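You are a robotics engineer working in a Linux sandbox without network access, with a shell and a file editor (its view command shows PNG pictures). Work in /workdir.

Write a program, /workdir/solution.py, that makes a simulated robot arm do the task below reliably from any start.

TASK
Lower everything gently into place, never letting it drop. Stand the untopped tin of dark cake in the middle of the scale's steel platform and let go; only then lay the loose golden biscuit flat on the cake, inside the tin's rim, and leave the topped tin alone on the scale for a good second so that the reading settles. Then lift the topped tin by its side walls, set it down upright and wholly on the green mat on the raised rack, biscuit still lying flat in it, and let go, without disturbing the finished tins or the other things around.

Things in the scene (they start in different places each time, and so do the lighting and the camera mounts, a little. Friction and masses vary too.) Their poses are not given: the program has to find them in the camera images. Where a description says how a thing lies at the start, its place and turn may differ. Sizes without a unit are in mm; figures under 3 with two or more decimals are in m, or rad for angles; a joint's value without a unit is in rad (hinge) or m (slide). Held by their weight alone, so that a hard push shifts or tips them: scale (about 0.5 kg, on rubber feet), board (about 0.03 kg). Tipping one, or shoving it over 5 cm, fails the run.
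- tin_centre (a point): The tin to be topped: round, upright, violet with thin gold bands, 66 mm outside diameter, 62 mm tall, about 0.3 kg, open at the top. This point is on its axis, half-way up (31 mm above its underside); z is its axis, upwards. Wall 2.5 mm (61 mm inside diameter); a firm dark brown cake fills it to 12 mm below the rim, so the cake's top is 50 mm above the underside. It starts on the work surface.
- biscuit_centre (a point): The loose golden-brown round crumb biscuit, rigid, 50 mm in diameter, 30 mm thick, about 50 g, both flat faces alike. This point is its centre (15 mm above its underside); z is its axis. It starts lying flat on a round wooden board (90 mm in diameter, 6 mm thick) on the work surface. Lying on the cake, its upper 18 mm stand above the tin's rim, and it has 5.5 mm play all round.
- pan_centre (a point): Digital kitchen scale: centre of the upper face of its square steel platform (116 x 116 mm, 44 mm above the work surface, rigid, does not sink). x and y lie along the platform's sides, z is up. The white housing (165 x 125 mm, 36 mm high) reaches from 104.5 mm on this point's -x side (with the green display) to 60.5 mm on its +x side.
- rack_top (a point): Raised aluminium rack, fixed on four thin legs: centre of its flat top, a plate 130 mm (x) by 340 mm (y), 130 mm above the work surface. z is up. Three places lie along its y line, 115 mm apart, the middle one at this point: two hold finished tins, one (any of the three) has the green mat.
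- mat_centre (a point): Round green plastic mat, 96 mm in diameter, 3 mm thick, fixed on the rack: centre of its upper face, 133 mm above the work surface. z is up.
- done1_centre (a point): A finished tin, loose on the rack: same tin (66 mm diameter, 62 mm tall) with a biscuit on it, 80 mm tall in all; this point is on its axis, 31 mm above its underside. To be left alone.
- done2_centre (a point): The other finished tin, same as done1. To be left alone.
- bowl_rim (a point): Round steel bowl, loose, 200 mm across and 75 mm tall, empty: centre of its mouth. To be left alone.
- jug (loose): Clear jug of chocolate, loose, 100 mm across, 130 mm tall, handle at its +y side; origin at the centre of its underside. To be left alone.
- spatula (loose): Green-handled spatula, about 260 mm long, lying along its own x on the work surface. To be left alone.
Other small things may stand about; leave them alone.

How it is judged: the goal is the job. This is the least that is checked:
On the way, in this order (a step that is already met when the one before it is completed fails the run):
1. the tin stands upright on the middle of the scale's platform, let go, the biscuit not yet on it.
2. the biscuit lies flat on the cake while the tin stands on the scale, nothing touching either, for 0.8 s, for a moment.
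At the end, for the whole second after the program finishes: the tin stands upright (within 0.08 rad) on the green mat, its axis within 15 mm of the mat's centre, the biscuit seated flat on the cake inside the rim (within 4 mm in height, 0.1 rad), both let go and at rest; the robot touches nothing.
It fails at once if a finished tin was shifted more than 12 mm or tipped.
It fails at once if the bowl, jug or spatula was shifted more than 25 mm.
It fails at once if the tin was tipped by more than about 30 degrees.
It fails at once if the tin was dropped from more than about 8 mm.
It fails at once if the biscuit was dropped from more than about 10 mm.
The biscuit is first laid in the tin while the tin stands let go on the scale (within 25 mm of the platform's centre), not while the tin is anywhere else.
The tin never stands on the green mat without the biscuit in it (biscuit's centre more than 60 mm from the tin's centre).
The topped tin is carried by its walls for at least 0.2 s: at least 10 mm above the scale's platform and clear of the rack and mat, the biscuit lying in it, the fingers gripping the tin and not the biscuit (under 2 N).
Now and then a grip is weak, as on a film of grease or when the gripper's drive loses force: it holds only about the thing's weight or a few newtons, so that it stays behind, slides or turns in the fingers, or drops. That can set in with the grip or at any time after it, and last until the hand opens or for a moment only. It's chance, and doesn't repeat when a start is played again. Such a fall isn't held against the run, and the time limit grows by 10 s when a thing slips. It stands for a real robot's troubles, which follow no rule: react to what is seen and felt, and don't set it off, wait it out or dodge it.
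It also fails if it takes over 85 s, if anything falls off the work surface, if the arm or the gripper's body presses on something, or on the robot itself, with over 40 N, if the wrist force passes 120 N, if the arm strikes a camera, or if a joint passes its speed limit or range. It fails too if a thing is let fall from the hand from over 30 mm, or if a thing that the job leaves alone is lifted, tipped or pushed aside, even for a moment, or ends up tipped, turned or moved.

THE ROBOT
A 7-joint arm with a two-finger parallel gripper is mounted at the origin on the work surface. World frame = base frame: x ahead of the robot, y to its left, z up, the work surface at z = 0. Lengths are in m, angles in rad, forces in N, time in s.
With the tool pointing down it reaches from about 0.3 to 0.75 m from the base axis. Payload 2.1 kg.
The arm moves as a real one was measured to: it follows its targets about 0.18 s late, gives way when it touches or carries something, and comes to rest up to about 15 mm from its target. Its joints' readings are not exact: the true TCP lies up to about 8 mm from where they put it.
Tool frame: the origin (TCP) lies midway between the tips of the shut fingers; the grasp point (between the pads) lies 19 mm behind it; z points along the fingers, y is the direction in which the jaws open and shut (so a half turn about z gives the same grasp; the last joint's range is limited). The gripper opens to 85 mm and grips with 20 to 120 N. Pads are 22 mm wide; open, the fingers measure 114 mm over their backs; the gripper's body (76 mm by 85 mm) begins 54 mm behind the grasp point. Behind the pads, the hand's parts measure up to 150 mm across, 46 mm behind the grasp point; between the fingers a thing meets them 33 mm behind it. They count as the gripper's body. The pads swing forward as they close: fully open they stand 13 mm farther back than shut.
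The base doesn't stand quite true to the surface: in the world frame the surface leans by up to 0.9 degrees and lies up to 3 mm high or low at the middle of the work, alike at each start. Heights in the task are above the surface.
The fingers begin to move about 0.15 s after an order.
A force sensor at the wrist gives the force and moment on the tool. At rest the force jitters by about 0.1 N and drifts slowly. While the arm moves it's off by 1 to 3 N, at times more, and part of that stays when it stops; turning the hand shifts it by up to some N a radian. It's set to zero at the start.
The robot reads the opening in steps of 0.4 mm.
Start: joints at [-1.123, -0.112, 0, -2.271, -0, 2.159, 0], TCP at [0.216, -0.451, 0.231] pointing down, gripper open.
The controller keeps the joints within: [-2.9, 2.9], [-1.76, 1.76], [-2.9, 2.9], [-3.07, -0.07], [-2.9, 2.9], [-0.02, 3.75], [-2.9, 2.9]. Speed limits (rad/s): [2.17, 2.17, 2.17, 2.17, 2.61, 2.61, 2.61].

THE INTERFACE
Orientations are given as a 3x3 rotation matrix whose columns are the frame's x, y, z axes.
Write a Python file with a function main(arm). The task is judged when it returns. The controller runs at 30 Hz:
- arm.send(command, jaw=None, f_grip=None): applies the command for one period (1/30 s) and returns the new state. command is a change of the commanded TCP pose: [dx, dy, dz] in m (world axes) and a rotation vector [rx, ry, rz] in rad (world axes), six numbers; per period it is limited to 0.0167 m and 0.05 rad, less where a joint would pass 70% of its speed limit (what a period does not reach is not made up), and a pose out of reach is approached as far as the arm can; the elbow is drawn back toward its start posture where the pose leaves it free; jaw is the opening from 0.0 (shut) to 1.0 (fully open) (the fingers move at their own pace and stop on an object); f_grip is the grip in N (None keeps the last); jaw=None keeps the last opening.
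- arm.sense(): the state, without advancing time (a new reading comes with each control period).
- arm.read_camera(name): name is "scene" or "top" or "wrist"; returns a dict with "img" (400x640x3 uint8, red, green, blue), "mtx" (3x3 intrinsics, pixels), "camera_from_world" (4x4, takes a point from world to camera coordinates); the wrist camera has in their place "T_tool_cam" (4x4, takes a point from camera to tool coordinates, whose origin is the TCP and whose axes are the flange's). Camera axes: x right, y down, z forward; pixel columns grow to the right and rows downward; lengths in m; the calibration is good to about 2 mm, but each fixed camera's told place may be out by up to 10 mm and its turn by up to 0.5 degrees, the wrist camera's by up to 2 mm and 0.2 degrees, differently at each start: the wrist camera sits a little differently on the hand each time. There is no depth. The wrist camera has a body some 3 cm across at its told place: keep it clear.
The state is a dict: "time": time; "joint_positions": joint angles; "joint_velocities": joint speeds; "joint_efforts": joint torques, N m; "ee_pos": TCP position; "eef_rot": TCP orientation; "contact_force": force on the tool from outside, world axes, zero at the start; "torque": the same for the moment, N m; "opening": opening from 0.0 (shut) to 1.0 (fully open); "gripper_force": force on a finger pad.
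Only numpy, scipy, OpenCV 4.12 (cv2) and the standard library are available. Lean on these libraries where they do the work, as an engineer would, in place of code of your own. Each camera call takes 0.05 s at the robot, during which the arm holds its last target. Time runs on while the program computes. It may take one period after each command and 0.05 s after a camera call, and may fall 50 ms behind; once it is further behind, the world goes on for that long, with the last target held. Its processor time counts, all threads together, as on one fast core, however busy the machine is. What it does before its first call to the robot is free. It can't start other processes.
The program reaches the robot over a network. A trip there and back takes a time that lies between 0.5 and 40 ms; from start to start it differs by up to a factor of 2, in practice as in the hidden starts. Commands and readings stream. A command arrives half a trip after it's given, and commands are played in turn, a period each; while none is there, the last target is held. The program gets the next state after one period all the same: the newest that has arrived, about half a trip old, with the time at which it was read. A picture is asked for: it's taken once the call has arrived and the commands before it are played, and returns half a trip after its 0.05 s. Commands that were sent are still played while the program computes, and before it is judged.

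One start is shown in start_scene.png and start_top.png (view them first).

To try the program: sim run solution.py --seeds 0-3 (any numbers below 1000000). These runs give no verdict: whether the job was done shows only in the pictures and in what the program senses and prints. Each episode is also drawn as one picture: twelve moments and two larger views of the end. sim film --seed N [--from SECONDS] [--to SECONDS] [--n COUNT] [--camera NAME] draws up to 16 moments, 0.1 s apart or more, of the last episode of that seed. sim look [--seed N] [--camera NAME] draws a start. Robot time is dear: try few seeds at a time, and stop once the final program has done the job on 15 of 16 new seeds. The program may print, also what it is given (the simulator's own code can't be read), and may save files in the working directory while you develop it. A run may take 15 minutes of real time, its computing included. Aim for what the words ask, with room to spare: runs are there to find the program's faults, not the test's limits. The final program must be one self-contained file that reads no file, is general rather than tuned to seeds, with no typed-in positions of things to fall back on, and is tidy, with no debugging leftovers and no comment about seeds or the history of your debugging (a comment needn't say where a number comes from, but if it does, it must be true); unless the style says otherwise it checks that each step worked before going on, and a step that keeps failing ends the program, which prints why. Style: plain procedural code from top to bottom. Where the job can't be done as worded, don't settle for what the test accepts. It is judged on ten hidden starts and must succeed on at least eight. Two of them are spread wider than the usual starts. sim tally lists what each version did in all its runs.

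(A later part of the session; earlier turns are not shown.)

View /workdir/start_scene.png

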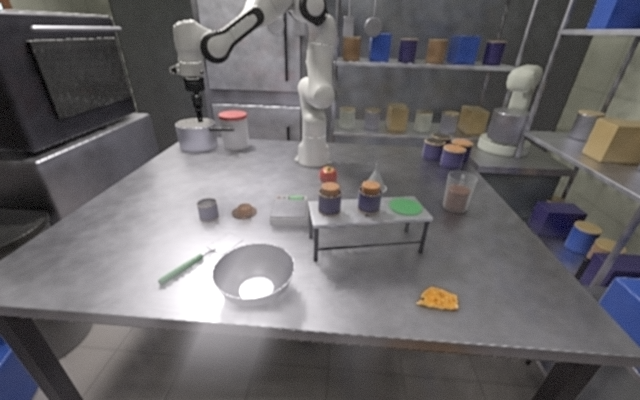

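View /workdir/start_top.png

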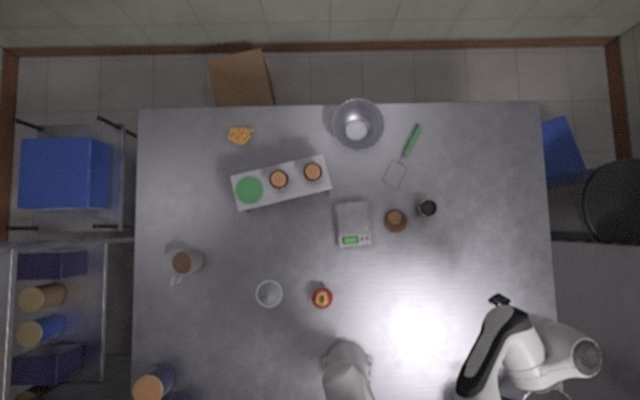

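```bash
cd /workdir; cat -n solution.py | sed -n 1,480p
```

```bash
cd /workdir; cat -n solution.py | sed -n 480,960p
```

```text
     1	"""Stand the tin on the scale, top it with the biscuit, and move it to the mat.
     2	
     3	The overhead camera gives the rough layout, the wrist camera the exact places,
     4	and the force sensor says when a thing has been set down. A tin is located by
     5	the centre of its rim, the biscuit and the mat by the centres of their top faces.
     6	Lengths are in m, angles in rad, forces in N, times in s.
     7	"""
     8	from itertools import combinations
     9	from types import SimpleNamespace
    10	
    11	import cv2
    12	import numpy as np
    13	from scipy.optimize import least_squares
    14	from scipy.spatial.transform import Rotation
    15	
    16	# Sizes of the things.
    17	HEIGHT = {"tin": 0.062, "biscuit": 0.030}
    18	WIDTH = {"tin": 0.066, "biscuit": 0.050}
    19	EDGE_RADIUS = {"tin": 0.0305, "biscuit": 0.0243, "board": 0.0444, "mat": 0.0472}  # as the camera sees it
    20	CAKE_DEPTH = 0.012
    21	BISCUIT_PROUD = HEIGHT["biscuit"] - CAKE_DEPTH
    22	HOUSING_TOP = 0.036
    23	PAN_TOP = 0.044
    24	MAT_TOP = 0.133
    25	FINISHED_TOP = 0.210
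    26	RACK_PITCH = 0.115
    27	BOWL_TOP, BOWL_RADIUS = 0.075, 0.1
    28	HANDLE_TOP, CLUTTER_TOP = 0.025, 0.1  # assumed: these heights are not known
    29	DISPLAY_ON_SCALE = np.array([-0.0815, 0.018])  # from the platform's centre, in its axes
    30	DISPLAY_TO_BUTTON = 0.0625
    31	BOARD_PATCH, BISCUIT_PATCH, FINISHED_PATCH = 0.082, 0.055, 0.064  # widths of their colour from overhead
    32	
    33	# The hand.
    34	RATE = 30
    35	LAG_STEPS = 6
    36	JAW_SPAN = 0.085
    37	GRIP_FORCE = {"tin": 60.0, "biscuit": 40.0}
    38	GRIP_DEPTH = {"tin": 0.028, "biscuit": 0.016}  # TCP below the thing's top
    39	# Upright cylinders that enclose the open hand: tool x, tool y, radius, underside above the TCP.
    40	HAND = [(0.0, 0.045, 0.014, 0.0), (0.0, -0.045, 0.014, 0.0),
    41	        (0.0, 0.055, 0.022, 0.035), (0.0, -0.055, 0.022, 0.035),
    42	        (0.0, 0.0, 0.055, 0.06), (-0.045, 0.0, 0.03, 0.11), (-0.083, 0.0, 0.03, 0.11)]
    43	
    44	FREE_SPEED = 0.40
    45	CARRY_SPEED = 0.22
    46	NEAR_SPEED = 0.12
    47	TOUCH_SPEED = 0.02
    48	TOUCH_FORCE = {"tin": 3.5, "biscuit": 1.5}
    49	ROOM = 0.022  # wanted beside the hand on its way
    50	LOOK_HEIGHT = 0.16
    51	RACK_LOOK_HEIGHT = FINISHED_TOP + 0.05
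    52	HOVER = 0.022  # of the TCP over a thing's top for a close look, and of a load over its goal
    53	WEIGHING_TIME = 1.5
    54	TRIES = 4
    55	UP = np.array([0.0, 0.0, 1.0])
    56	SPOKES = np.array([[np.cos(a), np.sin(a), 0.0] for a in np.radians(np.arange(0, 360, 4))])
    57	
    58	
    59	def report(bot, text):
    60	    print(f"[{bot.state['time']:5.1f} s] {text}")
    61	
    62	
    63	def apart(a, b):
    64	    """Horizontal distance between two points."""
    65	    return float(np.hypot(a[0] - b[0], a[1] - b[1]))
    66	
    67	
    68	def at_height(point, z):
    69	    return np.array([point[0], point[1], z])
    70	
    71	
    72	def left_of(axis):
    73	    return np.array([-axis[1], axis[0]])
    74	
    75	
    76	# ---------------------------------------------------------------- pictures
    77	
    78	def wrist_picture(bot):
    79	    cam = dict(bot.arm.read_camera("wrist"))
    80	    bot.state = bot.arm.sense()
    81	    tool = np.eye(4)
    82	    tool[:3, :3], tool[:3, 3] = bot.state["eef_rot"], bot.state["ee_pos"]
    83	    cam["camera_from_world"] = np.linalg.inv(tool @ cam["T_tool_cam"])
    84	    return cam
    85	
    86	
    87	def eye_of(cam):
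    88	    return np.linalg.inv(cam["camera_from_world"])[:3, 3]
    89	
    90	
    91	def along_sight(cam, point, z):
    92	    """The point at height z that the camera sees in the same place as `point`."""
    93	    eye = eye_of(cam)
    94	    return eye + (point - eye) * (z - eye[2]) / (point[2] - eye[2])
    95	
    96	
    97	def plan_view(cam, centre, half, step):
    98	    """The picture redrawn on the level plane through `centre`, rows along x and columns
    99	    along y. Returns it with the world position of its first pixel."""
   100	    origin = centre - np.array([half[0], half[1], 0.0])
   101	    pose = cam["camera_from_world"][:3]
   102	    warp = cam["mtx"] @ np.column_stack([pose[:, 1] * step, pose[:, 0] * step, pose @ np.r_[origin, 1]])
   103	    size = (int(2 * half[1] / step) + 1, int(2 * half[0] / step) + 1)
   104	    view = cv2.warpPerspective(cam["img"], warp, size, flags=cv2.INTER_LINEAR | cv2.WARP_INVERSE_MAP,
   105	                               borderMode=cv2.BORDER_REPLICATE)
   106	    return view.astype(np.float32), origin
   107	
   108	
   109	def colour_maps(view):
   110	    """Brightness and colour strengths, white-balanced on the grey work surface."""
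   111	    tint = np.median(view[::4, ::4].reshape(-1, 3), axis=0) + 1
   112	    r, g, b = cv2.split(cv2.GaussianBlur(view, (0, 0), 0.8) * (tint.mean() / tint))
   113	    grey = (r + g + b) / 3 + 10
   114	    return SimpleNamespace(grey=grey, green=(g - np.maximum(r, b)) / grey,
   115	                           warm=(r - b) / grey, red=(r - g) / grey)
   116	
   117	
   118	def peaks_of(field, floor, window):
   119	    """Local maxima above `floor`, the strongest first."""
   120	    cells = np.argwhere((field == cv2.dilate(field, np.ones((window, window)))) & (field > floor))
   121	    return sorted(map(tuple, cells), key=lambda cell: -field[cell])
   122	
   123	
   124	def blobs_of(field, floor, origin, step):
   125	    """Patches of a colour map, each cut out at half its own peak."""
   126	    smooth = cv2.GaussianBlur(field, (0, 0), 2.0)
   127	    taken = np.zeros(field.shape, bool)
   128	    blobs = []
   129	    for cell in peaks_of(smooth, floor, 15):
   130	        if taken[cell] or field[cell] <= smooth[cell] / 2:
   131	            continue
   132	        labels = cv2.connectedComponents((field > smooth[cell] / 2).astype(np.uint8))[1]
   133	        mask = labels == labels[cell]
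   134	        if mask.sum() < 10 or (taken & mask).any():
   135	            continue
   136	        taken |= mask
   137	        points = np.argwhere(mask) * step
   138	        spread, axes = np.linalg.eigh(np.cov(points.T))
   139	        blobs.append(SimpleNamespace(centre=origin + np.r_[points.mean(axis=0), 0], mask=mask,
   140	                                     size=4 * np.sqrt(np.abs(spread)) + 1e-4, axis=axes[:, 1]))
   141	    return blobs
   142	
   143	
   144	def size_misfit(blob, size):
   145	    return np.abs(np.log(blob.size / size)).sum()
   146	
   147	
   148	def ring_response(field, radius, softness):
   149	    """How well the field falls outwards across a circle of `radius` pixels round each pixel."""
   150	    field = cv2.GaussianBlur(field, (0, 0), 1.0)
   151	    along_x, along_y = cv2.Sobel(field, -1, 0, 1) / 8, cv2.Sobel(field, -1, 1, 0) / 8
   152	    norm = np.hypot(along_x, along_y) + softness
   153	    x, y = np.mgrid[-int(radius) - 4:int(radius) + 5, -int(radius) - 4:int(radius) + 5]
   154	    distance = np.hypot(x, y) + 1e-6
   155	    ring = np.exp(-0.5 * ((distance - radius) / 1.2) ** 2)
   156	    ring /= ring.sum() * distance
   157	    return -(cv2.filter2D(along_x / norm, -1, ring * x, borderType=cv2.BORDER_CONSTANT)
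   158	             + cv2.filter2D(along_y / norm, -1, ring * y, borderType=cv2.BORDER_CONSTANT))
   159	
   160	
   161	# ---------------------------------------------------------------- the layout, from overhead
   162	
   163	def overhead_view(bot):
   164	    cam = bot.arm.read_camera("top")
   165	    step = 0.003
   166	    view, origin = plan_view(cam, np.array([0.55, 0.0, HOUSING_TOP]), (0.48, 0.65), step)
   167	    maps = colour_maps(view)
   168	    return SimpleNamespace(cam=cam, step=step, origin=origin, maps=maps, tcp=bot.state["ee_pos"],
   169	                           green=blobs_of(maps.green, 0.04, origin, step),
   170	                           warm=blobs_of(maps.warm, 0.06, origin, step))
   171	
   172	
   173	def in_reach(point):
   174	    return 0.27 < np.hypot(point[0], point[1]) < 0.82
   175	
   176	
   177	def golden_misfit(overhead, blob, size):
   178	    """How unlike a round golden-brown patch of this size the blob is."""
   179	    hue = overhead.maps.red[blob.mask].mean() / overhead.maps.warm[blob.mask].mean()
   180	    return size_misfit(blob, size) + 3 * abs(hue - 0.61)
   181	
   182	
   183	def find_rack(overhead):
   184	    """The mat, and the two finished tins that stand in a row with it."""
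   185	    if not overhead.green or len(overhead.warm) < 2:
   186	        raise RuntimeError("the overhead camera shows no rack")
   187	    mat = along_sight(overhead.cam, min(overhead.green, key=lambda b: size_misfit(b, 0.1)).centre, MAT_TOP)
   188	    rows = []
   189	    for pair in combinations(overhead.warm, 2):
   190	        tins = [along_sight(overhead.cam, blob.centre, FINISHED_TOP - 0.005) for blob in pair]
   191	        first, middle, last = sorted((p[:2] for p in [mat] + tins), key=lambda p: p[1])
   192	        misfit = abs(apart(first, last) - 2 * RACK_PITCH) + 2 * apart(middle, (first + last) / 2)
   193	        misfit += 0.02 * sum(golden_misfit(overhead, blob, FINISHED_PATCH) for blob in pair)
   194	        rows.append(SimpleNamespace(misfit=misfit, mat=mat, tins=tins,
   195	                                    centre=(first + middle + last) / 3,
   196	                                    line=(last - first) / apart(first, last)))
   197	    rack = min(rows, key=lambda row: row.misfit)
   198	    if rack.misfit > 0.12:
   199	        raise RuntimeError("the overhead camera shows no row of two finished tins and a mat")
   200	    return rack
   201	
   202	
   203	def scale_pose(display, to_display):
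   204	    """Platform centre and x axis, from the display and the direction from the red button to it."""
   205	    x_axis = -left_of(to_display)
   206	    centre = display[:2] - DISPLAY_ON_SCALE @ np.array([x_axis, to_display])
   207	    return SimpleNamespace(pan=at_height(centre, display[2] + PAN_TOP - HOUSING_TOP), x_axis=x_axis)
   208	
   209	
   210	def scale_candidates(overhead):
   211	    """Scale poses, the likeliest first: a small green oblong with a red spot beside it."""
   212	    redness = cv2.dilate(overhead.maps.red, np.ones((7, 7)))
   213	    found = []
   214	    for blob in overhead.green:
   215	        for direction in (blob.axis, -blob.axis):
   216	            if in_reach(blob.centre):
   217	                button = (blob.centre[:2] - direction * DISPLAY_TO_BUTTON - overhead.origin[:2]) / overhead.step
   218	                red = redness[tuple(np.clip(np.rint(button).astype(int), 0, np.array(redness.shape) - 1))]
   219	                found.append((size_misfit(blob, (0.027, 0.056)) - 3 * min(red, 0.15),
   220	                              scale_pose(blob.centre, direction)))
   221	    if not found:
   222	        raise RuntimeError("the overhead camera shows no scale")
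   223	    return [pose for _, pose in sorted(found, key=lambda item: item[0])]
   224	
   225	
   226	def remoteness(point, scale):
   227	    """A penalty on candidates that lie far from the scale, where the work is done."""
   228	    return 2 * max(0.0, apart(point, scale.pan) - 0.42)
   229	
   230	
   231	def is_finished_tin(cam, point, rack):
   232	    return any(apart(along_sight(cam, point, FINISHED_TOP), tin) < 0.05 for tin in rack.tins)
   233	
   234	
   235	def biscuit_candidates(overhead, rack, scale, size):
   236	    """Golden-brown round patches of about this size, the likeliest first."""
   237	    blobs = [b for b in overhead.warm if in_reach(b.centre) and not is_finished_tin(overhead.cam, b.centre, rack)]
   238	    blobs.sort(key=lambda b: golden_misfit(overhead, b, size) + remoteness(b.centre, scale))
   239	    return [blob.centre for blob in blobs]
   240	
   241	
   242	def tin_candidates(overhead, rack, scale):
   243	    """Dark colourless discs other than the robot's hand, the likeliest first."""
   244	    light = np.log(overhead.maps.grey)
   245	    smooth = cv2.GaussianBlur(light, (0, 0), 1.5)
   246	    turns = np.arange(12) * np.pi / 6
   247	    shifts = np.rint(np.column_stack([np.cos(turns), np.sin(turns)]) * 0.045 / overhead.step).astype(int)
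   248	    surround = np.sort([np.roll(smooth, shift, (0, 1)) for shift in shifts], axis=0)[2]
   249	    colour = np.maximum(overhead.maps.warm - 0.1, 0) + np.maximum(overhead.maps.green, 0)
   250	    dark = surround - cv2.GaussianBlur(light, (0, 0), 3.5) - 1.5 * cv2.GaussianBlur(colour, (0, 0), 5)
   251	    score = dark + 0.5 * ring_response(-light, EDGE_RADIUS["tin"] / overhead.step, 0.03)
   252	    hand = [along_sight(overhead.cam, overhead.tcp + UP * h, HOUSING_TOP) for h in (0.0, 0.1, 0.2)]
   253	    found = []
   254	    for cell in peaks_of(score, 0.1, 21):
   255	        point = overhead.origin + np.r_[cell, 0] * overhead.step
   256	        if (in_reach(point) and all(apart(point, part) > 0.15 for part in hand)
   257	                and not is_finished_tin(overhead.cam, point, rack)):
   258	            found.append((remoteness(point, scale) - score[cell], along_sight(overhead.cam, point, HEIGHT["tin"])))
   259	    return [point for _, point in sorted(found, key=lambda item: item[0])]
   260	
   261	
   262	def bowl_candidates(overhead):
   263	    """Centres of circles of the bowl's size, the clearest first."""
   264	    view, origin = plan_view(overhead.cam, np.array([0.6, 0.0, BOWL_TOP]), (0.45, 0.7), overhead.step)
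   265	    response = np.abs(ring_response(np.log(view.mean(axis=2) + 10), BOWL_RADIUS / overhead.step, 0.01))
   266	    return [origin + np.r_[cell, 0] * overhead.step for cell in peaks_of(response, 0.05, 15)]
   267	
   268	
   269	# ---------------------------------------------------------------- exact places, from the wrist
   270	
   271	def shade(kind, rgb):
   272	    """A mix of the colours that falls outwards across the round edge of this kind of thing."""
   273	    r, g, b = (np.log(rgb[..., channel] + 15) for channel in range(3))
   274	    if kind == "tin":
   275	        return -(r + g) / 2
   276	    if kind == "board":
   277	        return 2 * (r - b)
   278	    if kind == "biscuit":
   279	        return np.clip((r - b - 0.1) / 0.35, 0, 1) * (g - 3.0)
   280	    return 2 * g - r - b
   281	
   282	
   283	def sample(cam, points):
   284	    """The picture's colours at a 2-D array of world points."""
   285	    projection = cam["mtx"] @ cam["camera_from_world"][:3]
   286	    pixels = points @ projection[:, :3].T + projection[:, 3]
   287	    pixels = (pixels[..., :2] / pixels[..., 2:]).astype(np.float32)
   288	    return cv2.remap(cam["img"], pixels, None, cv2.INTER_LINEAR,
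   289	                     borderMode=cv2.BORDER_REPLICATE).astype(np.float32)
   290	
   291	
   292	def looks_like(cam, kind, centre):
   293	    """Whether the colours in and round a fitted circle suit this kind of thing."""
   294	    radius = EDGE_RADIUS[kind]
   295	    inside = sample(cam, centre + SPOKES[:, None] * np.linspace(0.2, 0.8, 4)[:, None] * radius)
   296	    r, g, b = np.log(np.median(inside, axis=(0, 1)) + 15)
   297	    if kind == "mat":
   298	        return g - max(r, b) > 0.1
   299	    if kind != "tin":
   300	        return r - b > 0.25 and r - g > 0.1
   301	    within, rim = np.log(sample(cam, centre + SPOKES * (radius + np.array([-0.002, 0.0013]))[:, None, None]) + 15)
   302	    bright_gold = (np.median(rim[:, 0] - rim[:, 2]) > 0.04
   303	                   and np.median(rim[:, 0]) > np.percentile(within[:, 0], 25) + 0.3)
   304	    return bright_gold and g < r + 0.03
   305	
   306	
   307	def fit_edge(cam, kind, centre):
   308	    """Fit a level circle of the known radius to the edge near `centre`.
   309	    Returns its centre and the share of it that was seen."""
   310	    radius, eye = EDGE_RADIUS[kind], eye_of(cam)
   311	    for span in (0.004, 0.002, 0.0012):
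   312	        radii = radius + np.arange(-span - 0.001, span + 0.00101, 0.0002)
   313	        samples = sample(cam, centre + SPOKES[:, None] * radii[:, None])
   314	        profile = cv2.GaussianBlur(shade(kind, samples), (0, 3), 1.5)
   315	        fall = profile[:, 2:-8] - profile[:, 8:-2]
   316	        best = fall.argmax(axis=1)
   317	        seen = (fall.max(axis=1) > 0.04) & (best > 0) & (best < fall.shape[1] - 1)
   318	        if seen.sum() < 15:
   319	            return centre, 0.0
   320	        edge = (centre + SPOKES * radii[5:-5][best, None])[seen, :2]
   321	
   322	        def misses(c):
   323	            shrink = (centre[2] - eye[2]) / (c[2] - eye[2])
   324	            return (np.linalg.norm(edge - eye[:2] - (c[:2] - eye[:2]) * shrink, axis=1) - radius * shrink) * 1000
   325	
   326	        fit = least_squares(misses, centre, loss="cauchy", f_scale=span * 200, x_scale=0.001, max_nfev=15,
   327	                            bounds=(centre - 0.025, centre + 0.025))
   328	        centre = fit.x
   329	    return centre, np.sum(np.abs(fit.fun) < 0.6) / len(SPOKES)
   330	
   331	
   332	def locate(cam, kind, guess, reach, rises=(0.0,), least=0.6, avoid=()):
   333	    """Top of the thing within `reach` of the guess, trying each rise on its height; or None.
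   334	    `least` is the share of its edge that must show; look-alikes at `avoid` are passed over."""
   335	    step, radius = 0.001, EDGE_RADIUS[kind]
   336	    half = reach + radius + 0.005
   337	    border = int(radius / step) + 4
   338	    peaks = []
   339	    for rise in rises:
   340	        view, origin = plan_view(cam, guess + UP * rise, (half, half), step)
   341	        response = ring_response(shade(kind, view), radius / step, 0.02)[border:-border, border:-border]
   342	        peaks += [(response[cell], origin + np.r_[np.add(cell, border), 0] * step)
   343	                  for cell in peaks_of(response, 0.15, 9)[:3]]
   344	    starts = [start for _, start in sorted(peaks, key=lambda peak: -peak[0])
   345	              if all(apart(along_sight(cam, start, other[2]), other) > 0.04 for other in avoid)]
   346	    best, best_share = None, least
   347	    for start in [guess] + starts[:6]:
   348	        centre, share = fit_edge(cam, kind, start)
   349	        plausible = (apart(centre, guess) < 1.4 * reach + 0.004
   350	                     and np.abs(centre[2] - guess[2] - np.array(rises)).min() < 0.01)
   351	        if share > best_share and plausible and looks_like(cam, kind, centre):
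   352	            best, best_share = centre, share
   353	    print("   locate", kind, None if best is None else np.round(best * 1000, 1), round(best_share, 2))  # DEV
   354	    return best
   355	
   356	
   357	def locate_to_grip(cam, kind, guess, reach, slack):
   358	    """Like `locate`, for a thing whose height is known to about `slack`. A biscuit shows poorly
   359	    against its board, so its height is taken from the board if it lies on it."""
   360	    top = locate(cam, kind, guess, reach, (0.0, -slack, slack), least=0.45)
   361	    if top is None or kind != "biscuit" or top[2] > PAN_TOP + 0.01:
   362	        return top
   363	    board = locate(cam, "board", top - UP * HEIGHT[kind], 0.025, (0.0, -0.006), least=0.45)
   364	    return top if board is None else along_sight(cam, top, board[2] + HEIGHT[kind])
   365	
   366	
   367	def locate_scale(cam, guess):
   368	    """Scale pose from its display and red button, whose spacing gives their height; or None."""
   369	    step = 0.001
   370	    view, origin = plan_view(cam, at_height(guess, HOUSING_TOP), (0.14, 0.14), step)
   371	    maps = colour_maps(view)
   372	    displays = [b for b in blobs_of(maps.green, 0.1, origin, step) if size_misfit(b, (0.023, 0.057)) < 0.5]
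   373	    buttons = [b for b in blobs_of(maps.red, 0.15, origin, step) if size_misfit(b, 0.012) < 0.8]
   374	    eye = eye_of(cam)
   375	    for display in displays:
   376	        for button in buttons:
   377	            spacing = apart(display.centre, button.centre)
   378	            direction = (display.centre - button.centre)[:2] / spacing
   379	            if abs(spacing - DISPLAY_TO_BUTTON) < 0.006 and abs(direction @ display.axis) > 0.97:
   380	                return scale_pose(eye + (display.centre - eye) * DISPLAY_TO_BUTTON / spacing, direction)
   381	    return None
   382	
   383	
   384	# ---------------------------------------------------------------- keeping clear
   385	
   386	def obstacle(centre, top, radius=0.0, half=(0.0, 0.0), x_axis=(1.0, 0.0)):
   387	    """An upright box with rounded corners; a cylinder if only the radius is given."""
   388	    return SimpleNamespace(centre=np.array(centre[:2]), top=top, radius=radius, half=half,
   389	                           axes=np.array([x_axis, left_of(x_axis)]))
   390	
   391	
   392	def note_scale(bot, scale):
   393	    bot.obstacles["scale"] = obstacle(scale.pan[:2] - 0.022 * scale.x_axis, PAN_TOP,
   394	                                      half=(0.083, 0.063), x_axis=scale.x_axis)
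   395	
   396	
   397	def note_rack(bot, rack):
   398	    bot.obstacles["rack"] = obstacle(rack.centre, MAT_TOP, half=(0.17, 0.065), x_axis=rack.line)
   399	    for number, tin in enumerate(rack.tins):
   400	        bot.obstacles[f"finished {number}"] = obstacle(tin, FINISHED_TOP, WIDTH["tin"] / 2)
   401	
   402	
   403	def note_thing(bot, kind, top):
   404	    for name in [name for name in bot.obstacles if name.startswith("clutter")]:
   405	        if apart(bot.obstacles[name].centre, top) < 0.04:
   406	            del bot.obstacles[name]
   407	    bot.obstacles[kind] = obstacle(top, top[2], WIDTH[kind] / 2)
   408	
   409	
   410	def note_clutter(bot, overhead, rack, known):
   411	    """Note the bowl, the spatula's handle, and other strongly coloured things away from the known places."""
   412	    for centre in bowl_candidates(overhead):
   413	        if gap_to(bot.obstacles["rack"], centre[None, :2]) > 0.05 and all(apart(centre, p) > 0.11 for p in known):
   414	            bot.obstacles["bowl"] = obstacle(centre, BOWL_TOP, BOWL_RADIUS)
   415	            break
   416	    for number, blob in enumerate(overhead.green):
   417	        if blob.size[0] < 0.04 and blob.size[1] > 0.08:
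   418	            bot.obstacles[f"handle {number}"] = obstacle(blob.centre, HANDLE_TOP, blob.size[0] / 2,
   419	                                                         (0.4 * blob.size[1], 0.0), blob.axis)
   420	    for number, blob in enumerate(overhead.warm):
   421	        if (blob.size[0] > 0.04 and overhead.maps.warm[blob.mask].mean() > 0.2
   422	                and not is_finished_tin(overhead.cam, blob.centre, rack)
   423	                and all(apart(blob.centre, p) > 0.06 for p in known)):
   424	            bot.obstacles[f"clutter {number}"] = obstacle(blob.centre, CLUTTER_TOP, blob.size[1] / 2)
   425	
   426	
   427	def gap_to(thing, points):
   428	    """Least sideways distance from an obstacle to any of the points."""
   429	    outside = np.maximum(np.abs((points - thing.centre) @ thing.axes.T) - thing.half, 0)
   430	    return np.linalg.norm(outside, axis=1).min() - thing.radius
   431	
   432	
   433	def clearance(bot, points, yaws, ignore=()):
   434	    """Least sideways gap between the hand, with what it holds, and anything tall enough to meet it."""
   435	    points, yaws = np.atleast_2d(points), np.atleast_1d(yaws)
   436	    forward = np.column_stack([np.cos(yaws), np.sin(yaws)])
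   437	    sideways = np.column_stack([np.sin(yaws), -np.cos(yaws)])
   438	    parts = list(HAND)
   439	    if bot.held:
   440	        parts.append((0.0, 0.0, WIDTH[bot.held] / 2, GRIP_DEPTH[bot.held] - HEIGHT[bot.held]))
   441	    least = 1.0
   442	    for x, y, radius, underside in parts:
   443	        centres = points[:, :2] + x * forward + y * sideways
   444	        for name, thing in bot.obstacles.items():
   445	            low = points[:, 2] + underside < thing.top + 0.008
   446	            if name not in ignore and low.any():
   447	                least = min(least, gap_to(thing, centres[low]) - radius)
   448	    return least
   449	
   450	
   451	def route_clearance(bot, corners, first_yaw, last_yaw, ignore=()):
   452	    """Least clearance along straight legs, with the hand turning on the first."""
   453	    points = np.vstack([np.linspace(a, b, 20) for a, b in zip(corners, corners[1:])])
   454	    yaws = np.r_[np.linspace(first_yaw, last_yaw, 20), np.full(len(points) - 20, last_yaw)]
   455	    return clearance(bot, points, yaws, ignore)
   456	
   457	
   458	def roomiest_yaw(bot, point, wanted, ignore=()):
   459	    """The turn of the hand nearest to `wanted` that leaves it room at this TCP position."""
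   460	    yaws = np.arctan2(point[1], point[0]) + np.linspace(-2.1, 2.1, 43)
   461	    return max(yaws, key=lambda yaw: min(clearance(bot, point, yaw, ignore), 0.04) - 0.006 * abs(yaw - wanted))
   462	
   463	
   464	# ---------------------------------------------------------------- moving
   465	
   466	def pointing_down(yaw):
   467	    c, s = np.cos(yaw), np.sin(yaw)
   468	    return np.array([[c, s, 0.0], [s, -c, 0.0], [0.0, 0.0, -1.0]])
   469	
   470	
   471	def connect(arm):
   472	    """The record of the robot that all the steps share."""
   473	    state = arm.sense()
   474	    pos, rot = np.array(state["ee_pos"]), np.array(state["eef_rot"])
   475	    yaw = np.arctan2(rot[1, 0], rot[0, 0])
   476	    return SimpleNamespace(
   477	        arm=arm, state=state, speed=0.0, home=pos, home_yaw=yaw, obstacles={},
   478	        pos=pos, yaw=yaw, past=[(pos, yaw)] * 2 * LAG_STEPS,  # the wanted pose, now and lately
   479	        trim=np.zeros(6), sent_pos=pos, sent_rot=rot, jaw=1.0, force=GRIP_FORCE["tin"],  # the command
   480	        held=None, weak=False, lost=False, parted_at=pos)  # the load
```

```text
   480	        held=None, weak=False, lost=False, parted_at=pos)  # the load
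   481	
   482	
   483	def tick(bot, pos, yaw, trimmed=1.0):
   484	    """One control period. The command is the wanted pose plus a trim that integrates the arm's
   485	    tracking error while it moves slowly; `trimmed` switches that off, wholly or axis by axis.
   486	    Also watches the fingers for a grip that has weakened or a load that has gone."""
   487	    bot.pos, bot.yaw = pos, yaw
   488	    bot.past = bot.past[1:] + [(pos, yaw)]
   489	    due_pos, due_yaw = bot.past[-1 - LAG_STEPS]
   490	    error = np.r_[due_pos - bot.state["ee_pos"],
   491	                  Rotation.from_matrix(pointing_down(due_yaw) @ bot.state["eef_rot"].T).as_rotvec()]
   492	    pace = (np.linalg.norm(pos - bot.past[0][0]) + 0.1 * abs(yaw - bot.past[0][1])) * RATE / len(bot.past)
   493	    gain = (0.14 if bot.speed < 0.002 else 0.07) / (1 + (pace / 0.06) ** 2)  # higher while friction holds it
   494	    limit = np.array([0.025, 0.025, 0.025, 0.06, 0.06, 0.06])
   495	    bot.trim = np.clip(bot.trim + gain * np.asarray(trimmed) * error, -limit, limit)
   496	    target_pos = pos + bot.trim[:3]
   497	    target_rot = Rotation.from_rotvec(bot.trim[3:]).as_matrix() @ pointing_down(yaw)
   498	    command = np.r_[target_pos - bot.sent_pos, Rotation.from_matrix(target_rot @ bot.sent_rot.T).as_rotvec()]
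   499	    before = bot.state["ee_pos"]
   500	    bot.state = bot.arm.send(command, jaw=bot.jaw, f_grip=bot.force)
   501	    bot.speed = (bot.speed + np.linalg.norm(bot.state["ee_pos"] - before) * RATE) / 2
   502	    bot.sent_pos, bot.sent_rot = target_pos, target_rot
   503	    if bot.held and not bot.lost and bot.state["opening"] * JAW_SPAN < WIDTH[bot.held] - 0.008:
   504	        bot.lost, bot.parted_at = True, bot.past[0][0]
   505	    if bot.held and bot.state["gripper_force"] < GRIP_FORCE[bot.held] / 2:
   506	        bot.weak = True
   507	
   508	
   509	def hold(bot, seconds, trimmed=1.0):
   510	    """Stay put. Returns the mean upward force on the tool."""
   511	    forces = []
   512	    for _ in range(round(seconds * RATE)):
   513	        tick(bot, bot.pos, bot.yaw, trimmed)
   514	        forces.append(bot.state["contact_force"][2])
   515	    return np.mean(forces)
   516	
   517	
   518	def settle(bot, within, within_z=0.012):
   519	    """Wait until the TCP is nearly still and this close, sideways and in height, to its goal."""
   520	    for _ in range(2 * RATE):
   521	        off_z = abs(bot.state["ee_pos"][2] - bot.pos[2])
   522	        tick(bot, bot.pos, bot.yaw, (1, 1, off_z > within_z / 2, 1, 1, 1))
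   523	        if bot.lost or (apart(bot.state["ee_pos"], bot.pos) < within and off_z < within_z and bot.speed < 0.01):
   524	            return
   525	
   526	
   527	def move(bot, corners, speed, yaw=None, push_limit=15.0, lifting=False):
   528	    """Move smoothly through the corners, turning once the first (the rise) is passed.
   529	    Stops and returns False if the load is lost, if something pushes up on the hand,
   530	    or if the grip weakens while `lifting` and still over the starting place."""
   531	    start, start_yaw = bot.pos, bot.yaw
   532	    turn = 0.0 if yaw is None else yaw - start_yaw
   533	    legs = np.diff(np.vstack([start, corners]), axis=0)
   534	    turns = np.zeros(len(legs))
   535	    turns[min(1, len(legs) - 1)] = turn
   536	    lengths = np.linalg.norm(legs, axis=1)
   537	    times = np.max([1.5 * lengths / speed, 1.5 * np.abs(turns) / 1.3,
   538	                    np.sqrt(1.5 * lengths / speed), np.full(len(legs), 0.05)], axis=0)
   539	    begins = np.r_[0.0, np.cumsum(0.8 * times[:-1])]
   540	    free_force = bot.state["contact_force"][2]
   541	    for count in range(1, int((begins + times).max() * RATE) + 2):
   542	        done = np.clip((count / RATE - begins) / times, 0, 1)
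   543	        done = done * done * (3 - 2 * done)
   544	        tick(bot, start + done @ legs, start_yaw + done @ turns)
   545	        if bot.lost or bot.state["contact_force"][2] - free_force > push_limit:
   546	            return False
   547	        if lifting and bot.weak and apart(bot.pos, start) < 0.01:
   548	            return False
   549	    return True
   550	
   551	
   552	def travel(bot, goal, yaw):
   553	    """Move the empty hand to the goal, rising over whatever is in the way, and come to rest."""
   554	    start = bot.pos
   555	    for level in (0.0, LOOK_HEIGHT, RACK_LOOK_HEIGHT):
   556	        corners = [at_height(start, max(start[2], level)), at_height(goal, max(goal[2], level))]
   557	        if route_clearance(bot, corners - UP * 0.015, bot.yaw, yaw) > ROOM:
   558	            break
   559	    if not move(bot, corners + [goal], FREE_SPEED, yaw):
   560	        raise RuntimeError("the hand met something on its way")
   561	    settle(bot, 0.012)
   562	
   563	
   564	def wait_for_fingers(bot):
   565	    hold(bot, 0.2, trimmed=0.0)
   566	    for _ in range(15):
   567	        before = bot.state["opening"]
   568	        hold(bot, 0.1, trimmed=0.0)
   569	        if abs(bot.state["opening"] - before) < 0.008:
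   570	            return
   571	
   572	
   573	def close_on(bot, kind):
   574	    """Close the fingers, slowly over the last part. Returns the width at which they stop."""
   575	    bot.force = GRIP_FORCE[kind]
   576	    for width in np.linspace(WIDTH[kind] + 0.008, WIDTH[kind] - 0.006, 14):
   577	        bot.jaw = width / JAW_SPAN
   578	        tick(bot, bot.pos, bot.yaw, trimmed=0.0)
   579	    bot.jaw = 0.0
   580	    wait_for_fingers(bot)
   581	    return bot.state["opening"] * JAW_SPAN
   582	
   583	
   584	def let_go(bot, kind):
   585	    """Stop pressing down, open the hand, and raise it just clear of the thing."""
   586	    if not bot.lost:
   587	        bot.parted_at = bot.pos = at_height(bot.pos, bot.state["ee_pos"][2])
   588	        bot.trim[2] = np.clip(bot.sent_pos[2] - bot.pos[2], -0.002, 0.0)
   589	    bot.held, bot.lost, bot.weak, bot.jaw = None, False, False, 1.0
   590	    wait_for_fingers(bot)
   591	    move(bot, [bot.pos + UP * (GRIP_DEPTH[kind] + HOVER)], CARRY_SPEED)
   592	    settle(bot, 0.012)
   593	
   594	
   595	# ---------------------------------------------------------------- picking and placing
   596	
   597	def held_offset(bot, kind, last, kept_axis=0):
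   598	    """Where the held thing's top is from the TCP, in tool axes; None if it is not seen in the hand.
   599	    The camera gives directions far better than distances, so one coordinate is kept from `last`
   600	    (by default x, which does not change when it slides down the pads) and the others come from
   601	    the direction of its clearest edge: the tin's near one, the biscuit's far one."""
   602	    if bot.lost:
   603	        return None
   604	    cam = wrist_picture(bot)
   605	    tcp, axes = bot.state["ee_pos"], bot.state["eef_rot"]
   606	    top = locate(cam, kind, tcp + axes @ last, 0.006, (0.0, -0.007, -0.014), least=0.45)
   607	    if top is None:
   608	        return None
   609	    to_edge = np.array([-1.0 if kind == "tin" else 1.0, 0.0, 0.0]) * EDGE_RADIUS[kind]
   610	    eye = cam["T_tool_cam"][:3, 3] - to_edge
   611	    sight = axes.T @ (top - tcp) - eye
   612	    return eye + sight * (last[kept_axis] - eye[kept_axis]) / sight[kept_axis]
   613	
   614	
   615	def lower_until_touch(bot, kind, lowest, within=0.004):
   616	    """Lower slowly, pausing while more than `within` off to the side, until the load stands
   617	    on something. Returns False if that has not happened at TCP height `lowest`."""
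   618	    free_force = hold(bot, 0.2, (1, 1, 0, 1, 1, 1))
   619	    forces = [free_force] * 3
   620	    patience = 2 * RATE
   621	    while bot.state["ee_pos"][2] > lowest and bot.pos[2] > lowest - 0.015 and not bot.lost:
   622	        support = np.mean(forces[-3:]) - free_force
   623	        if support > TOUCH_FORCE[kind]:
   624	            if hold(bot, 0.15, trimmed=0.0) - free_force > 0.7 * TOUCH_FORCE[kind]:
   625	                print("   touch", np.round(bot.state["ee_pos"] * 1000, 1), "expected", np.round(bot.pos[:2] * 1000, 1), round(lowest * 1000 + 25, 1))  # DEV
   626	                return True
   627	            forces = [free_force] * 3
   628	        touching = support > TOUCH_FORCE[kind] / 2
   629	        pause = not touching and patience > 0 and apart(bot.state["ee_pos"], bot.pos) > within
   630	        patience -= pause
   631	        tick(bot, bot.pos - UP * TOUCH_SPEED / RATE * (0.3 if pause else 1.0), bot.yaw,
   632	             0.0 if touching else (1, 1, 0, 1, 1, 1))
   633	        forces.append(bot.state["contact_force"][2])
   634	    return False
   635	
   636	
   637	def grip(bot, kind, top, yaw):
   638	    """Close the hand on the thing whose top was seen at `top`.
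   639	    Returns its offset in the hand, or None, with the hand open and raised again, if that failed."""
   640	    yaw = roomiest_yaw(bot, top - UP * GRIP_DEPTH[kind], yaw, ignore=(kind,))
   641	    if clearance(bot, top - UP * GRIP_DEPTH[kind], yaw, ignore=(kind,)) < -0.015:
   642	        raise RuntimeError(f"there is no room for the hand round the {kind}")
   643	    if apart(bot.pos, top) > 0.03 or abs(yaw - bot.yaw) > 0.4:
   644	        travel(bot, top + UP * 0.06, yaw)
   645	    move(bot, [top + UP * HOVER], CARRY_SPEED, yaw)
   646	    settle(bot, 0.008)
   647	    cam = wrist_picture(bot)
   648	    top = locate_to_grip(cam, kind, top, 0.012, 0.005)
   649	    if top is None:
   650	        return abandon(bot, kind, f"the {kind} is not seen under the hand")
   651	    tin = bot.obstacles["tin"]
   652	    if kind == "biscuit" and apart(top, tin.centre) < tin.radius:  # keep the fingertips above the rim
   653	        top = along_sight(cam, top, max(top[2], tin.top + BISCUIT_PROUD))
   654	    goal = top - UP * GRIP_DEPTH[kind]
   655	    move(bot, [top + UP * 0.01], NEAR_SPEED)
   656	    settle(bot, 0.004)
   657	    if not move(bot, [goal], NEAR_SPEED / 2, push_limit=6.0):
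   658	        return abandon(bot, kind, f"the fingers met something on the way down to the {kind}")
   659	    settle(bot, 0.002, 0.0015)
   660	    width = close_on(bot, kind)
   661	    print("   grip", np.round((bot.state["ee_pos"] - goal) * 1000, 1), round(width * 1000, 1), round(bot.state["gripper_force"]), bot.state["time"], "room", round(clearance(bot, goal, yaw, (kind,)), 3))  # DEV
   662	    if abs(width - WIDTH[kind]) > 0.006:
   663	        return abandon(bot, kind, f"the fingers stopped at {width * 1000:.0f} mm, which is not the {kind}")
   664	    if bot.state["gripper_force"] < GRIP_FORCE[kind] / 2:
   665	        return abandon(bot, kind, f"the grip on the {kind} is weak")
   666	    bot.held = kind
   667	    expected = bot.state["eef_rot"].T @ (top - bot.state["ee_pos"])
   668	    offset = held_offset(bot, kind, expected, kept_axis=2)
   669	    return expected if offset is None else offset
   670	
   671	
   672	def abandon(bot, kind, why):
   673	    report(bot, why)
   674	    let_go(bot, kind)
   675	
   676	
   677	def carrying_route(bot, kind, routes, yaw, floor):
   678	    """The corners of the first route that has room, as low as it can be above `floor`."""
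   679	    hang = HEIGHT[kind] - GRIP_DEPTH[kind]
   680	    lowest = max(floor + HOVER + hang, bot.pos[2])
   681	    options = [[at_height(point, max(level, lowest)) for point in [bot.pos] + route]
   682	               for level in (lowest, 0.13 + hang, FINISHED_TOP + 0.03 + hang) for route in routes]
   683	    gaps = [min(route_clearance(bot, corners, bot.yaw, yaw, ignore=(kind,)), ROOM) for corners in options]
   684	    return options[int(np.argmax(gaps))]
   685	
   686	
   687	def set_down(bot, kind, place, offset, within):
   688	    """Line the load up over `place`, to `within` sideways, lower it until it stands there,
   689	    and let go. Returns False if it slipped out of the hand first."""
   690	    for _ in range(TRIES):
   691	        settle(bot, 0.01)
   692	        seen = held_offset(bot, kind, offset)
   693	        print("   offset", None if seen is None else np.round(seen * 1000, 1), "weak" if bot.weak else "")  # DEV
   694	        if seen is not None:  # a thing that seems to have risen in the hand has turned, and hangs lower
   695	            offset = at_height(seen, offset[2] + abs(seen[2] - offset[2]))
   696	        if kind == "biscuit":
   697	            rim = locate(wrist_picture(bot), "tin", place + UP * CAKE_DEPTH, 0.01, least=0.5)
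   698	            place = place if rim is None else rim - UP * CAKE_DEPTH
   699	        standing = place + UP * HEIGHT[kind] - pointing_down(bot.yaw) @ offset
   700	        gap = 0.014 + (CAKE_DEPTH if kind == "biscuit" else 0.0)
   701	        move(bot, [at_height(standing, min(bot.pos[2], standing[2] + gap))], NEAR_SPEED / 2, push_limit=6.0)
   702	        settle(bot, 1.5 * within)
   703	        touched = not bot.lost and lower_until_touch(bot, kind, standing[2] - 0.025, within)
   704	        if bot.lost:
   705	            abandon(bot, kind, f"the {kind} slipped out of the hand")
   706	            return False
   707	        if not touched:
   708	            raise RuntimeError(f"nothing was felt under the {kind}, so it is not let go")
   709	        if kind == "tin" or bot.state["ee_pos"][2] < standing[2] + 0.0065:
   710	            let_go(bot, kind)
   711	            return True
   712	        report(bot, "the biscuit came down on the rim")
   713	        move(bot, [standing + UP * (CAKE_DEPTH + HOVER)], NEAR_SPEED)
   714	    raise RuntimeError("the biscuit keeps coming down on the rim")
   715	
   716	
   717	def transfer(bot, kind, top, grip_yaw, place, place_yaw, routes):
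   718	    """One try at moving the thing seen at `top` onto `place`. Returns whether it was felt to
   719	    stand there. Either way the hand ends open, above where the thing was let go or lost."""
   720	    offset = grip(bot, kind, top, grip_yaw)
   721	    if offset is None:
   722	        return False
   723	    home = at_height(bot.pos, bot.state["ee_pos"][2])
   724	    move(bot, [home + UP * 0.016], NEAR_SPEED / 2, lifting=True)
   725	    settle(bot, 0.008)
   726	    lifted = None if bot.weak else held_offset(bot, kind, offset)
   727	    print('   lifted', np.round(offset * 1000, 1), None if lifted is None else np.round(lifted * 1000, 1))  # DEV
   728	    firm = lifted is not None and abs(lifted[2] - offset[2]) < 0.004
   729	    floor = place[2] + (CAKE_DEPTH if kind == "biscuit" else 0.0)
   730	    if firm and move(bot, carrying_route(bot, kind, routes, place_yaw, floor), CARRY_SPEED, place_yaw, lifting=True):
   731	        return set_down(bot, kind, place, lifted, 0.003 if kind == "tin" else 0.0015)
   732	    if bot.lost:
   733	        abandon(bot, kind, f"the {kind} slipped out of the hand")
   734	    elif apart(bot.pos, home) < 0.02:
   735	        report(bot, f"the grip on the {kind} does not hold; putting it back")
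   736	        move(bot, [at_height(home, min(bot.pos[2], home[2] + HOVER))], NEAR_SPEED, push_limit=4.0)
   737	        lower_until_touch(bot, kind, home[2] + 0.001)
   738	        let_go(bot, kind)
   739	    else:
   740	        raise RuntimeError(f"the {kind} met something on its way")
   741	    return False
   742	
   743	
   744	# ---------------------------------------------------------------- looking for things
   745	
   746	def search(bot, kind, guesses, yaw):
   747	    """Look at the guesses from above, at the best one from two sides, until the thing is seen.
   748	    Returns its top."""
   749	    looks = [(guess, turn) for guess in guesses[:1] for turn in (yaw, yaw - 1.0)]
   750	    for guess, turn in looks + [(guess, yaw) for guess in guesses[1:TRIES]]:
   751	        turn = roomiest_yaw(bot, guess - UP * GRIP_DEPTH[kind], turn, ignore=(kind,))
   752	        travel(bot, at_height(guess, LOOK_HEIGHT), turn)
   753	        top = locate_to_grip(wrist_picture(bot), kind, guess, 0.07, 0.01)
   754	        if top is not None:
   755	            note_thing(bot, kind, top)
   756	            return top
   757	    raise RuntimeError(f"the {kind} cannot be found")
   758	
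   759	
   760	def spot_from_above(bot, kind, topped, point, floors, rack):
   761	    """Top of the thing if it stands on one of these floors near `point`; or None.
   762	    A topped tin is found by its biscuit first."""
   763	    near_rack = gap_to(bot.obstacles["rack"], point[None, :2]) < 0.12
   764	    travel(bot, at_height(point, RACK_LOOK_HEIGHT if near_rack else LOOK_HEIGHT + 0.02), bot.yaw)
   765	    cam = wrist_picture(bot)
   766	    tops = np.array([floor + HEIGHT[kind] for floor in floors if floor + HEIGHT[kind] < bot.pos[2]])
   767	    proud = BISCUIT_PROUD if topped else 0.0
   768	    levels = np.concatenate([tops + proud + error for error in (-0.007, 0.0, 0.007)])
   769	    top = locate(cam, "biscuit" if topped else kind, at_height(point, 0.0), 0.14, levels,
   770	                 least=0.55, avoid=rack.tins)
   771	    if top is None or not topped:
   772	        return top
   773	    rim_height = tops[np.abs(tops + proud - top[2]).argmin()]
   774	    guess = along_sight(cam, top, rim_height + proud) - UP * proud
   775	    return locate(cam, "tin", guess, 0.01, (0.0, -0.007, 0.007), least=0.45)
   776	
   777	
   778	def find_again(bot, kind, rack, scale, topped=False):
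   779	    """Find the thing after the hand has let go of it or lost it: right under the hand,
   780	    else round where they parted, else with the overhead camera. Returns its top."""
   781	    floors = [0.0, scale.pan[2], rack.mat[2] if topped else HOUSING_TOP]
   782	    under_hand, top = bot.pos - UP * HOVER, None
   783	    if any(abs(under_hand[2] - HEIGHT[kind] - floor) < 0.02 for floor in floors):
   784	        top = locate_to_grip(wrist_picture(bot), kind, under_hand, 0.012, 0.005)
   785	    if top is None:
   786	        top = spot_from_above(bot, kind, topped, bot.parted_at, floors, rack)
   787	    if top is None:
   788	        travel(bot, bot.home, bot.home_yaw)
   789	        overhead = overhead_view(bot)
   790	        if kind == "tin" and not topped:
   791	            guesses = tin_candidates(overhead, rack, scale)
   792	        else:
   793	            guesses = biscuit_candidates(overhead, rack, scale, BISCUIT_PATCH)
   794	        for guess in guesses[:2]:
   795	            if top is None:
   796	                top = spot_from_above(bot, kind, topped, guess, floors, rack)
   797	    if top is None:
   798	        raise RuntimeError(f"the {kind} is not found standing level anywhere")
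   799	    note_thing(bot, kind, top + UP * (BISCUIT_PROUD if topped else 0.0))
   800	    return top
   801	
   802	
   803	def biscuit_over(bot, tin):
   804	    """The biscuit's top if it is seen in or on the tin below the hand, else None."""
   805	    cam = wrist_picture(bot)
   806	    lying = tin + UP * BISCUIT_PROUD
   807	    top = locate(cam, "biscuit", lying, 0.025, (0.0, 0.007, 0.014), least=0.4)
   808	    print("   over", None if top is None else np.round((top - tin) * 1000, 1))  # DEV
   809	    return None if top is None else along_sight(cam, top, max(top[2], lying[2]))
   810	
   811	
   812	def lies_in(biscuit, tin):
   813	    return biscuit is not None and apart(biscuit, tin) < 0.009 and biscuit[2] < tin[2] + BISCUIT_PROUD + 0.007
   814	
   815	
   816	def stands_on(tin, place, within):
   817	    return apart(tin, place) < within and abs(tin[2] - HEIGHT["tin"] - place[2]) < 0.012
   818	
   819	
   820	# ---------------------------------------------------------------- the job
   821	
   822	def measure_scale(bot, candidates):
   823	    """The scale's exact pose, with the turn of the hand that has room over it."""
   824	    for guess in candidates[:TRIES]:
   825	        yaw = roomiest_yaw(bot, guess.pan + UP * (HEIGHT["tin"] - GRIP_DEPTH["tin"]), 0.5)
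   826	        travel(bot, at_height(guess.pan, LOOK_HEIGHT), yaw)
   827	        scale = locate_scale(wrist_picture(bot), guess.pan)
   828	        if scale is not None:
   829	            scale.yaw = yaw
   830	            note_scale(bot, scale)
   831	            print("   scale", scale.pan, yaw)  # DEV
   832	            return scale
   833	    raise RuntimeError("the scale cannot be found")
   834	
   835	
   836	def measure_mat(bot, rack):
   837	    """Put the mat's exact place into `rack`, with a turn of the hand that keeps the jaws across it."""
   838	    rack.yaw = np.arctan2(rack.line[1], rack.line[0])
   839	    for extra in (0.0, 0.03):
   840	        travel(bot, at_height(rack.mat, RACK_LOOK_HEIGHT + extra), rack.yaw)
   841	        mat = locate(wrist_picture(bot), "mat", rack.mat, 0.05, (0.0, -0.01, 0.01))
   842	        if mat is not None:
   843	            shift = at_height(mat - rack.mat, 0.0)
   844	            rack.mat, rack.centre = mat, rack.centre + shift[:2]
   845	            rack.tins = [tin + shift for tin in rack.tins]
   846	            note_rack(bot, rack)
   847	            return
   848	    raise RuntimeError("the mat cannot be found")
   849	
   850	
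   851	def routes_to_mat(tin, rack):
   852	    """Straight to the mat, or else along one side of the rack and in from there,
   853	    so that the tin need not pass over the finished ones."""
   854	    side = left_of(rack.line) * 0.135
   855	    across, along = (tin[:2] - rack.centre) @ np.array([left_of(rack.line), rack.line]).T
   856	    if np.linalg.norm(rack.mat[:2] + side) < 0.32 or (across < -0.09 and along > -0.17):
   857	        side = -side
   858	    abreast = rack.centre + rack.line * np.clip(along, -0.17, 0.17)
   859	    return [[rack.mat], [abreast + side, rack.mat[:2] + side, rack.mat]]
   860	
   861	
   862	def stand_tin_on_scale(bot, tin, rack, scale):
   863	    for _ in range(TRIES):
   864	        transfer(bot, "tin", tin, bot.yaw, scale.pan, scale.yaw, [[scale.pan]])
   865	        tin = find_again(bot, "tin", rack, scale)
   866	        if stands_on(tin, scale.pan, 0.01):
   867	            report(bot, f"the tin stands on the scale, {apart(tin, scale.pan) * 1000:.0f} mm from its middle")
   868	            return tin
   869	    raise RuntimeError("the tin could not be stood on the scale")
   870	
   871	
   872	def lay_biscuit(bot, biscuit, tin, rack, scale):
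   873	    yaw = bot.yaw
   874	    for _ in range(TRIES):
   875	        placed = transfer(bot, "biscuit", biscuit, yaw, tin - UP * CAKE_DEPTH, scale.yaw, [[tin]])
   876	        biscuit = None
   877	        if apart(bot.pos, tin) < 0.08:
   878	            if apart(bot.pos, tin) > 0.015 or bot.pos[2] > tin[2] + 0.05:
   879	                travel(bot, tin + UP * (BISCUIT_PROUD + HOVER), scale.yaw)
   880	            seen = locate(wrist_picture(bot), "tin", tin, 0.01, least=0.45)
   881	            tin = tin if seen is None else seen
   882	            biscuit = biscuit_over(bot, tin)
   883	            if placed and lies_in(biscuit, tin):
   884	                del bot.obstacles["biscuit"]
   885	                note_thing(bot, "tin", tin + UP * BISCUIT_PROUD)
   886	                report(bot, f"the biscuit lies on the cake, {apart(biscuit, tin) * 1000:.0f} mm from its middle")
   887	                return tin
   888	        if biscuit is None:
   889	            biscuit, yaw = find_again(bot, "biscuit", rack, scale), bot.yaw
   890	        else:
   891	            report(bot, "the biscuit may lie askew on the tin; laying it again")
   892	            yaw = yaw - np.pi / 2 if yaw > 0 else yaw + np.pi / 2  # the jaws straighten it one way only
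   893	    raise RuntimeError("the biscuit could not be laid flat on the cake")
   894	
   895	
   896	def move_tin_to_mat(bot, tin, rack, scale):
   897	    yaw = scale.yaw
   898	    for _ in range(TRIES):
   899	        transfer(bot, "tin", tin, yaw, rack.mat, rack.yaw, routes_to_mat(tin, rack))
   900	        tin, yaw = find_again(bot, "tin", rack, scale, topped=True), bot.yaw
   901	        if stands_on(tin, rack.mat, 0.009):
   902	            if not lies_in(biscuit_over(bot, tin), tin):
   903	                raise RuntimeError("the tin is on the mat, but the biscuit is not seen flat in it")
   904	            report(bot, f"the topped tin stands on the mat, {apart(tin, rack.mat) * 1000:.0f} mm from its middle")
   905	            return
   906	    raise RuntimeError("the topped tin could not be stood on the mat")
   907	
   908	
   909	def main(arm):
   910	    bot = connect(arm)
   911	    try:
   912	        # The rough layout, while the arm is still out of the overhead camera's way.
   913	        overhead = overhead_view(bot)
   914	        rack = find_rack(overhead)
   915	        scales = scale_candidates(overhead)
   916	        tins = tin_candidates(overhead, rack, scales[0])
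   917	        biscuits = biscuit_candidates(overhead, rack, scales[0], BOARD_PATCH)
   918	        if not tins or not biscuits:
   919	            raise RuntimeError("the overhead camera does not show both the tin and the biscuit")
   920	        note_rack(bot, rack)
   921	        note_clutter(bot, overhead, rack, [scales[0].pan, tins[0], biscuits[0]])
   922	        note_thing(bot, "biscuit", biscuits[0])
   923	
   924	        # The tin goes onto the scale.
   925	        scale = measure_scale(bot, scales)
   926	        tin = search(bot, "tin", tins, scale.yaw)
   927	        tin = stand_tin_on_scale(bot, tin, rack, scale)
   928	
   929	        # The biscuit goes onto the cake.
   930	        biscuit = search(bot, "biscuit", biscuits, scale.yaw)
   931	        tin = lay_biscuit(bot, biscuit, tin, rack, scale)
   932	
   933	        # The reading settles while the hand looks at the mat.
   934	        weighed_at = bot.state["time"] + WEIGHING_TIME
   935	        measure_mat(bot, rack)
   936	        while bot.state["time"] < weighed_at:
   937	            hold(bot, 0.1)
   938	
   939	        # The topped tin goes onto the mat.
   940	        move_tin_to_mat(bot, tin, rack, scale)
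   941	    except RuntimeError as why:
   942	        report(bot, f"stopped: {why}")
```

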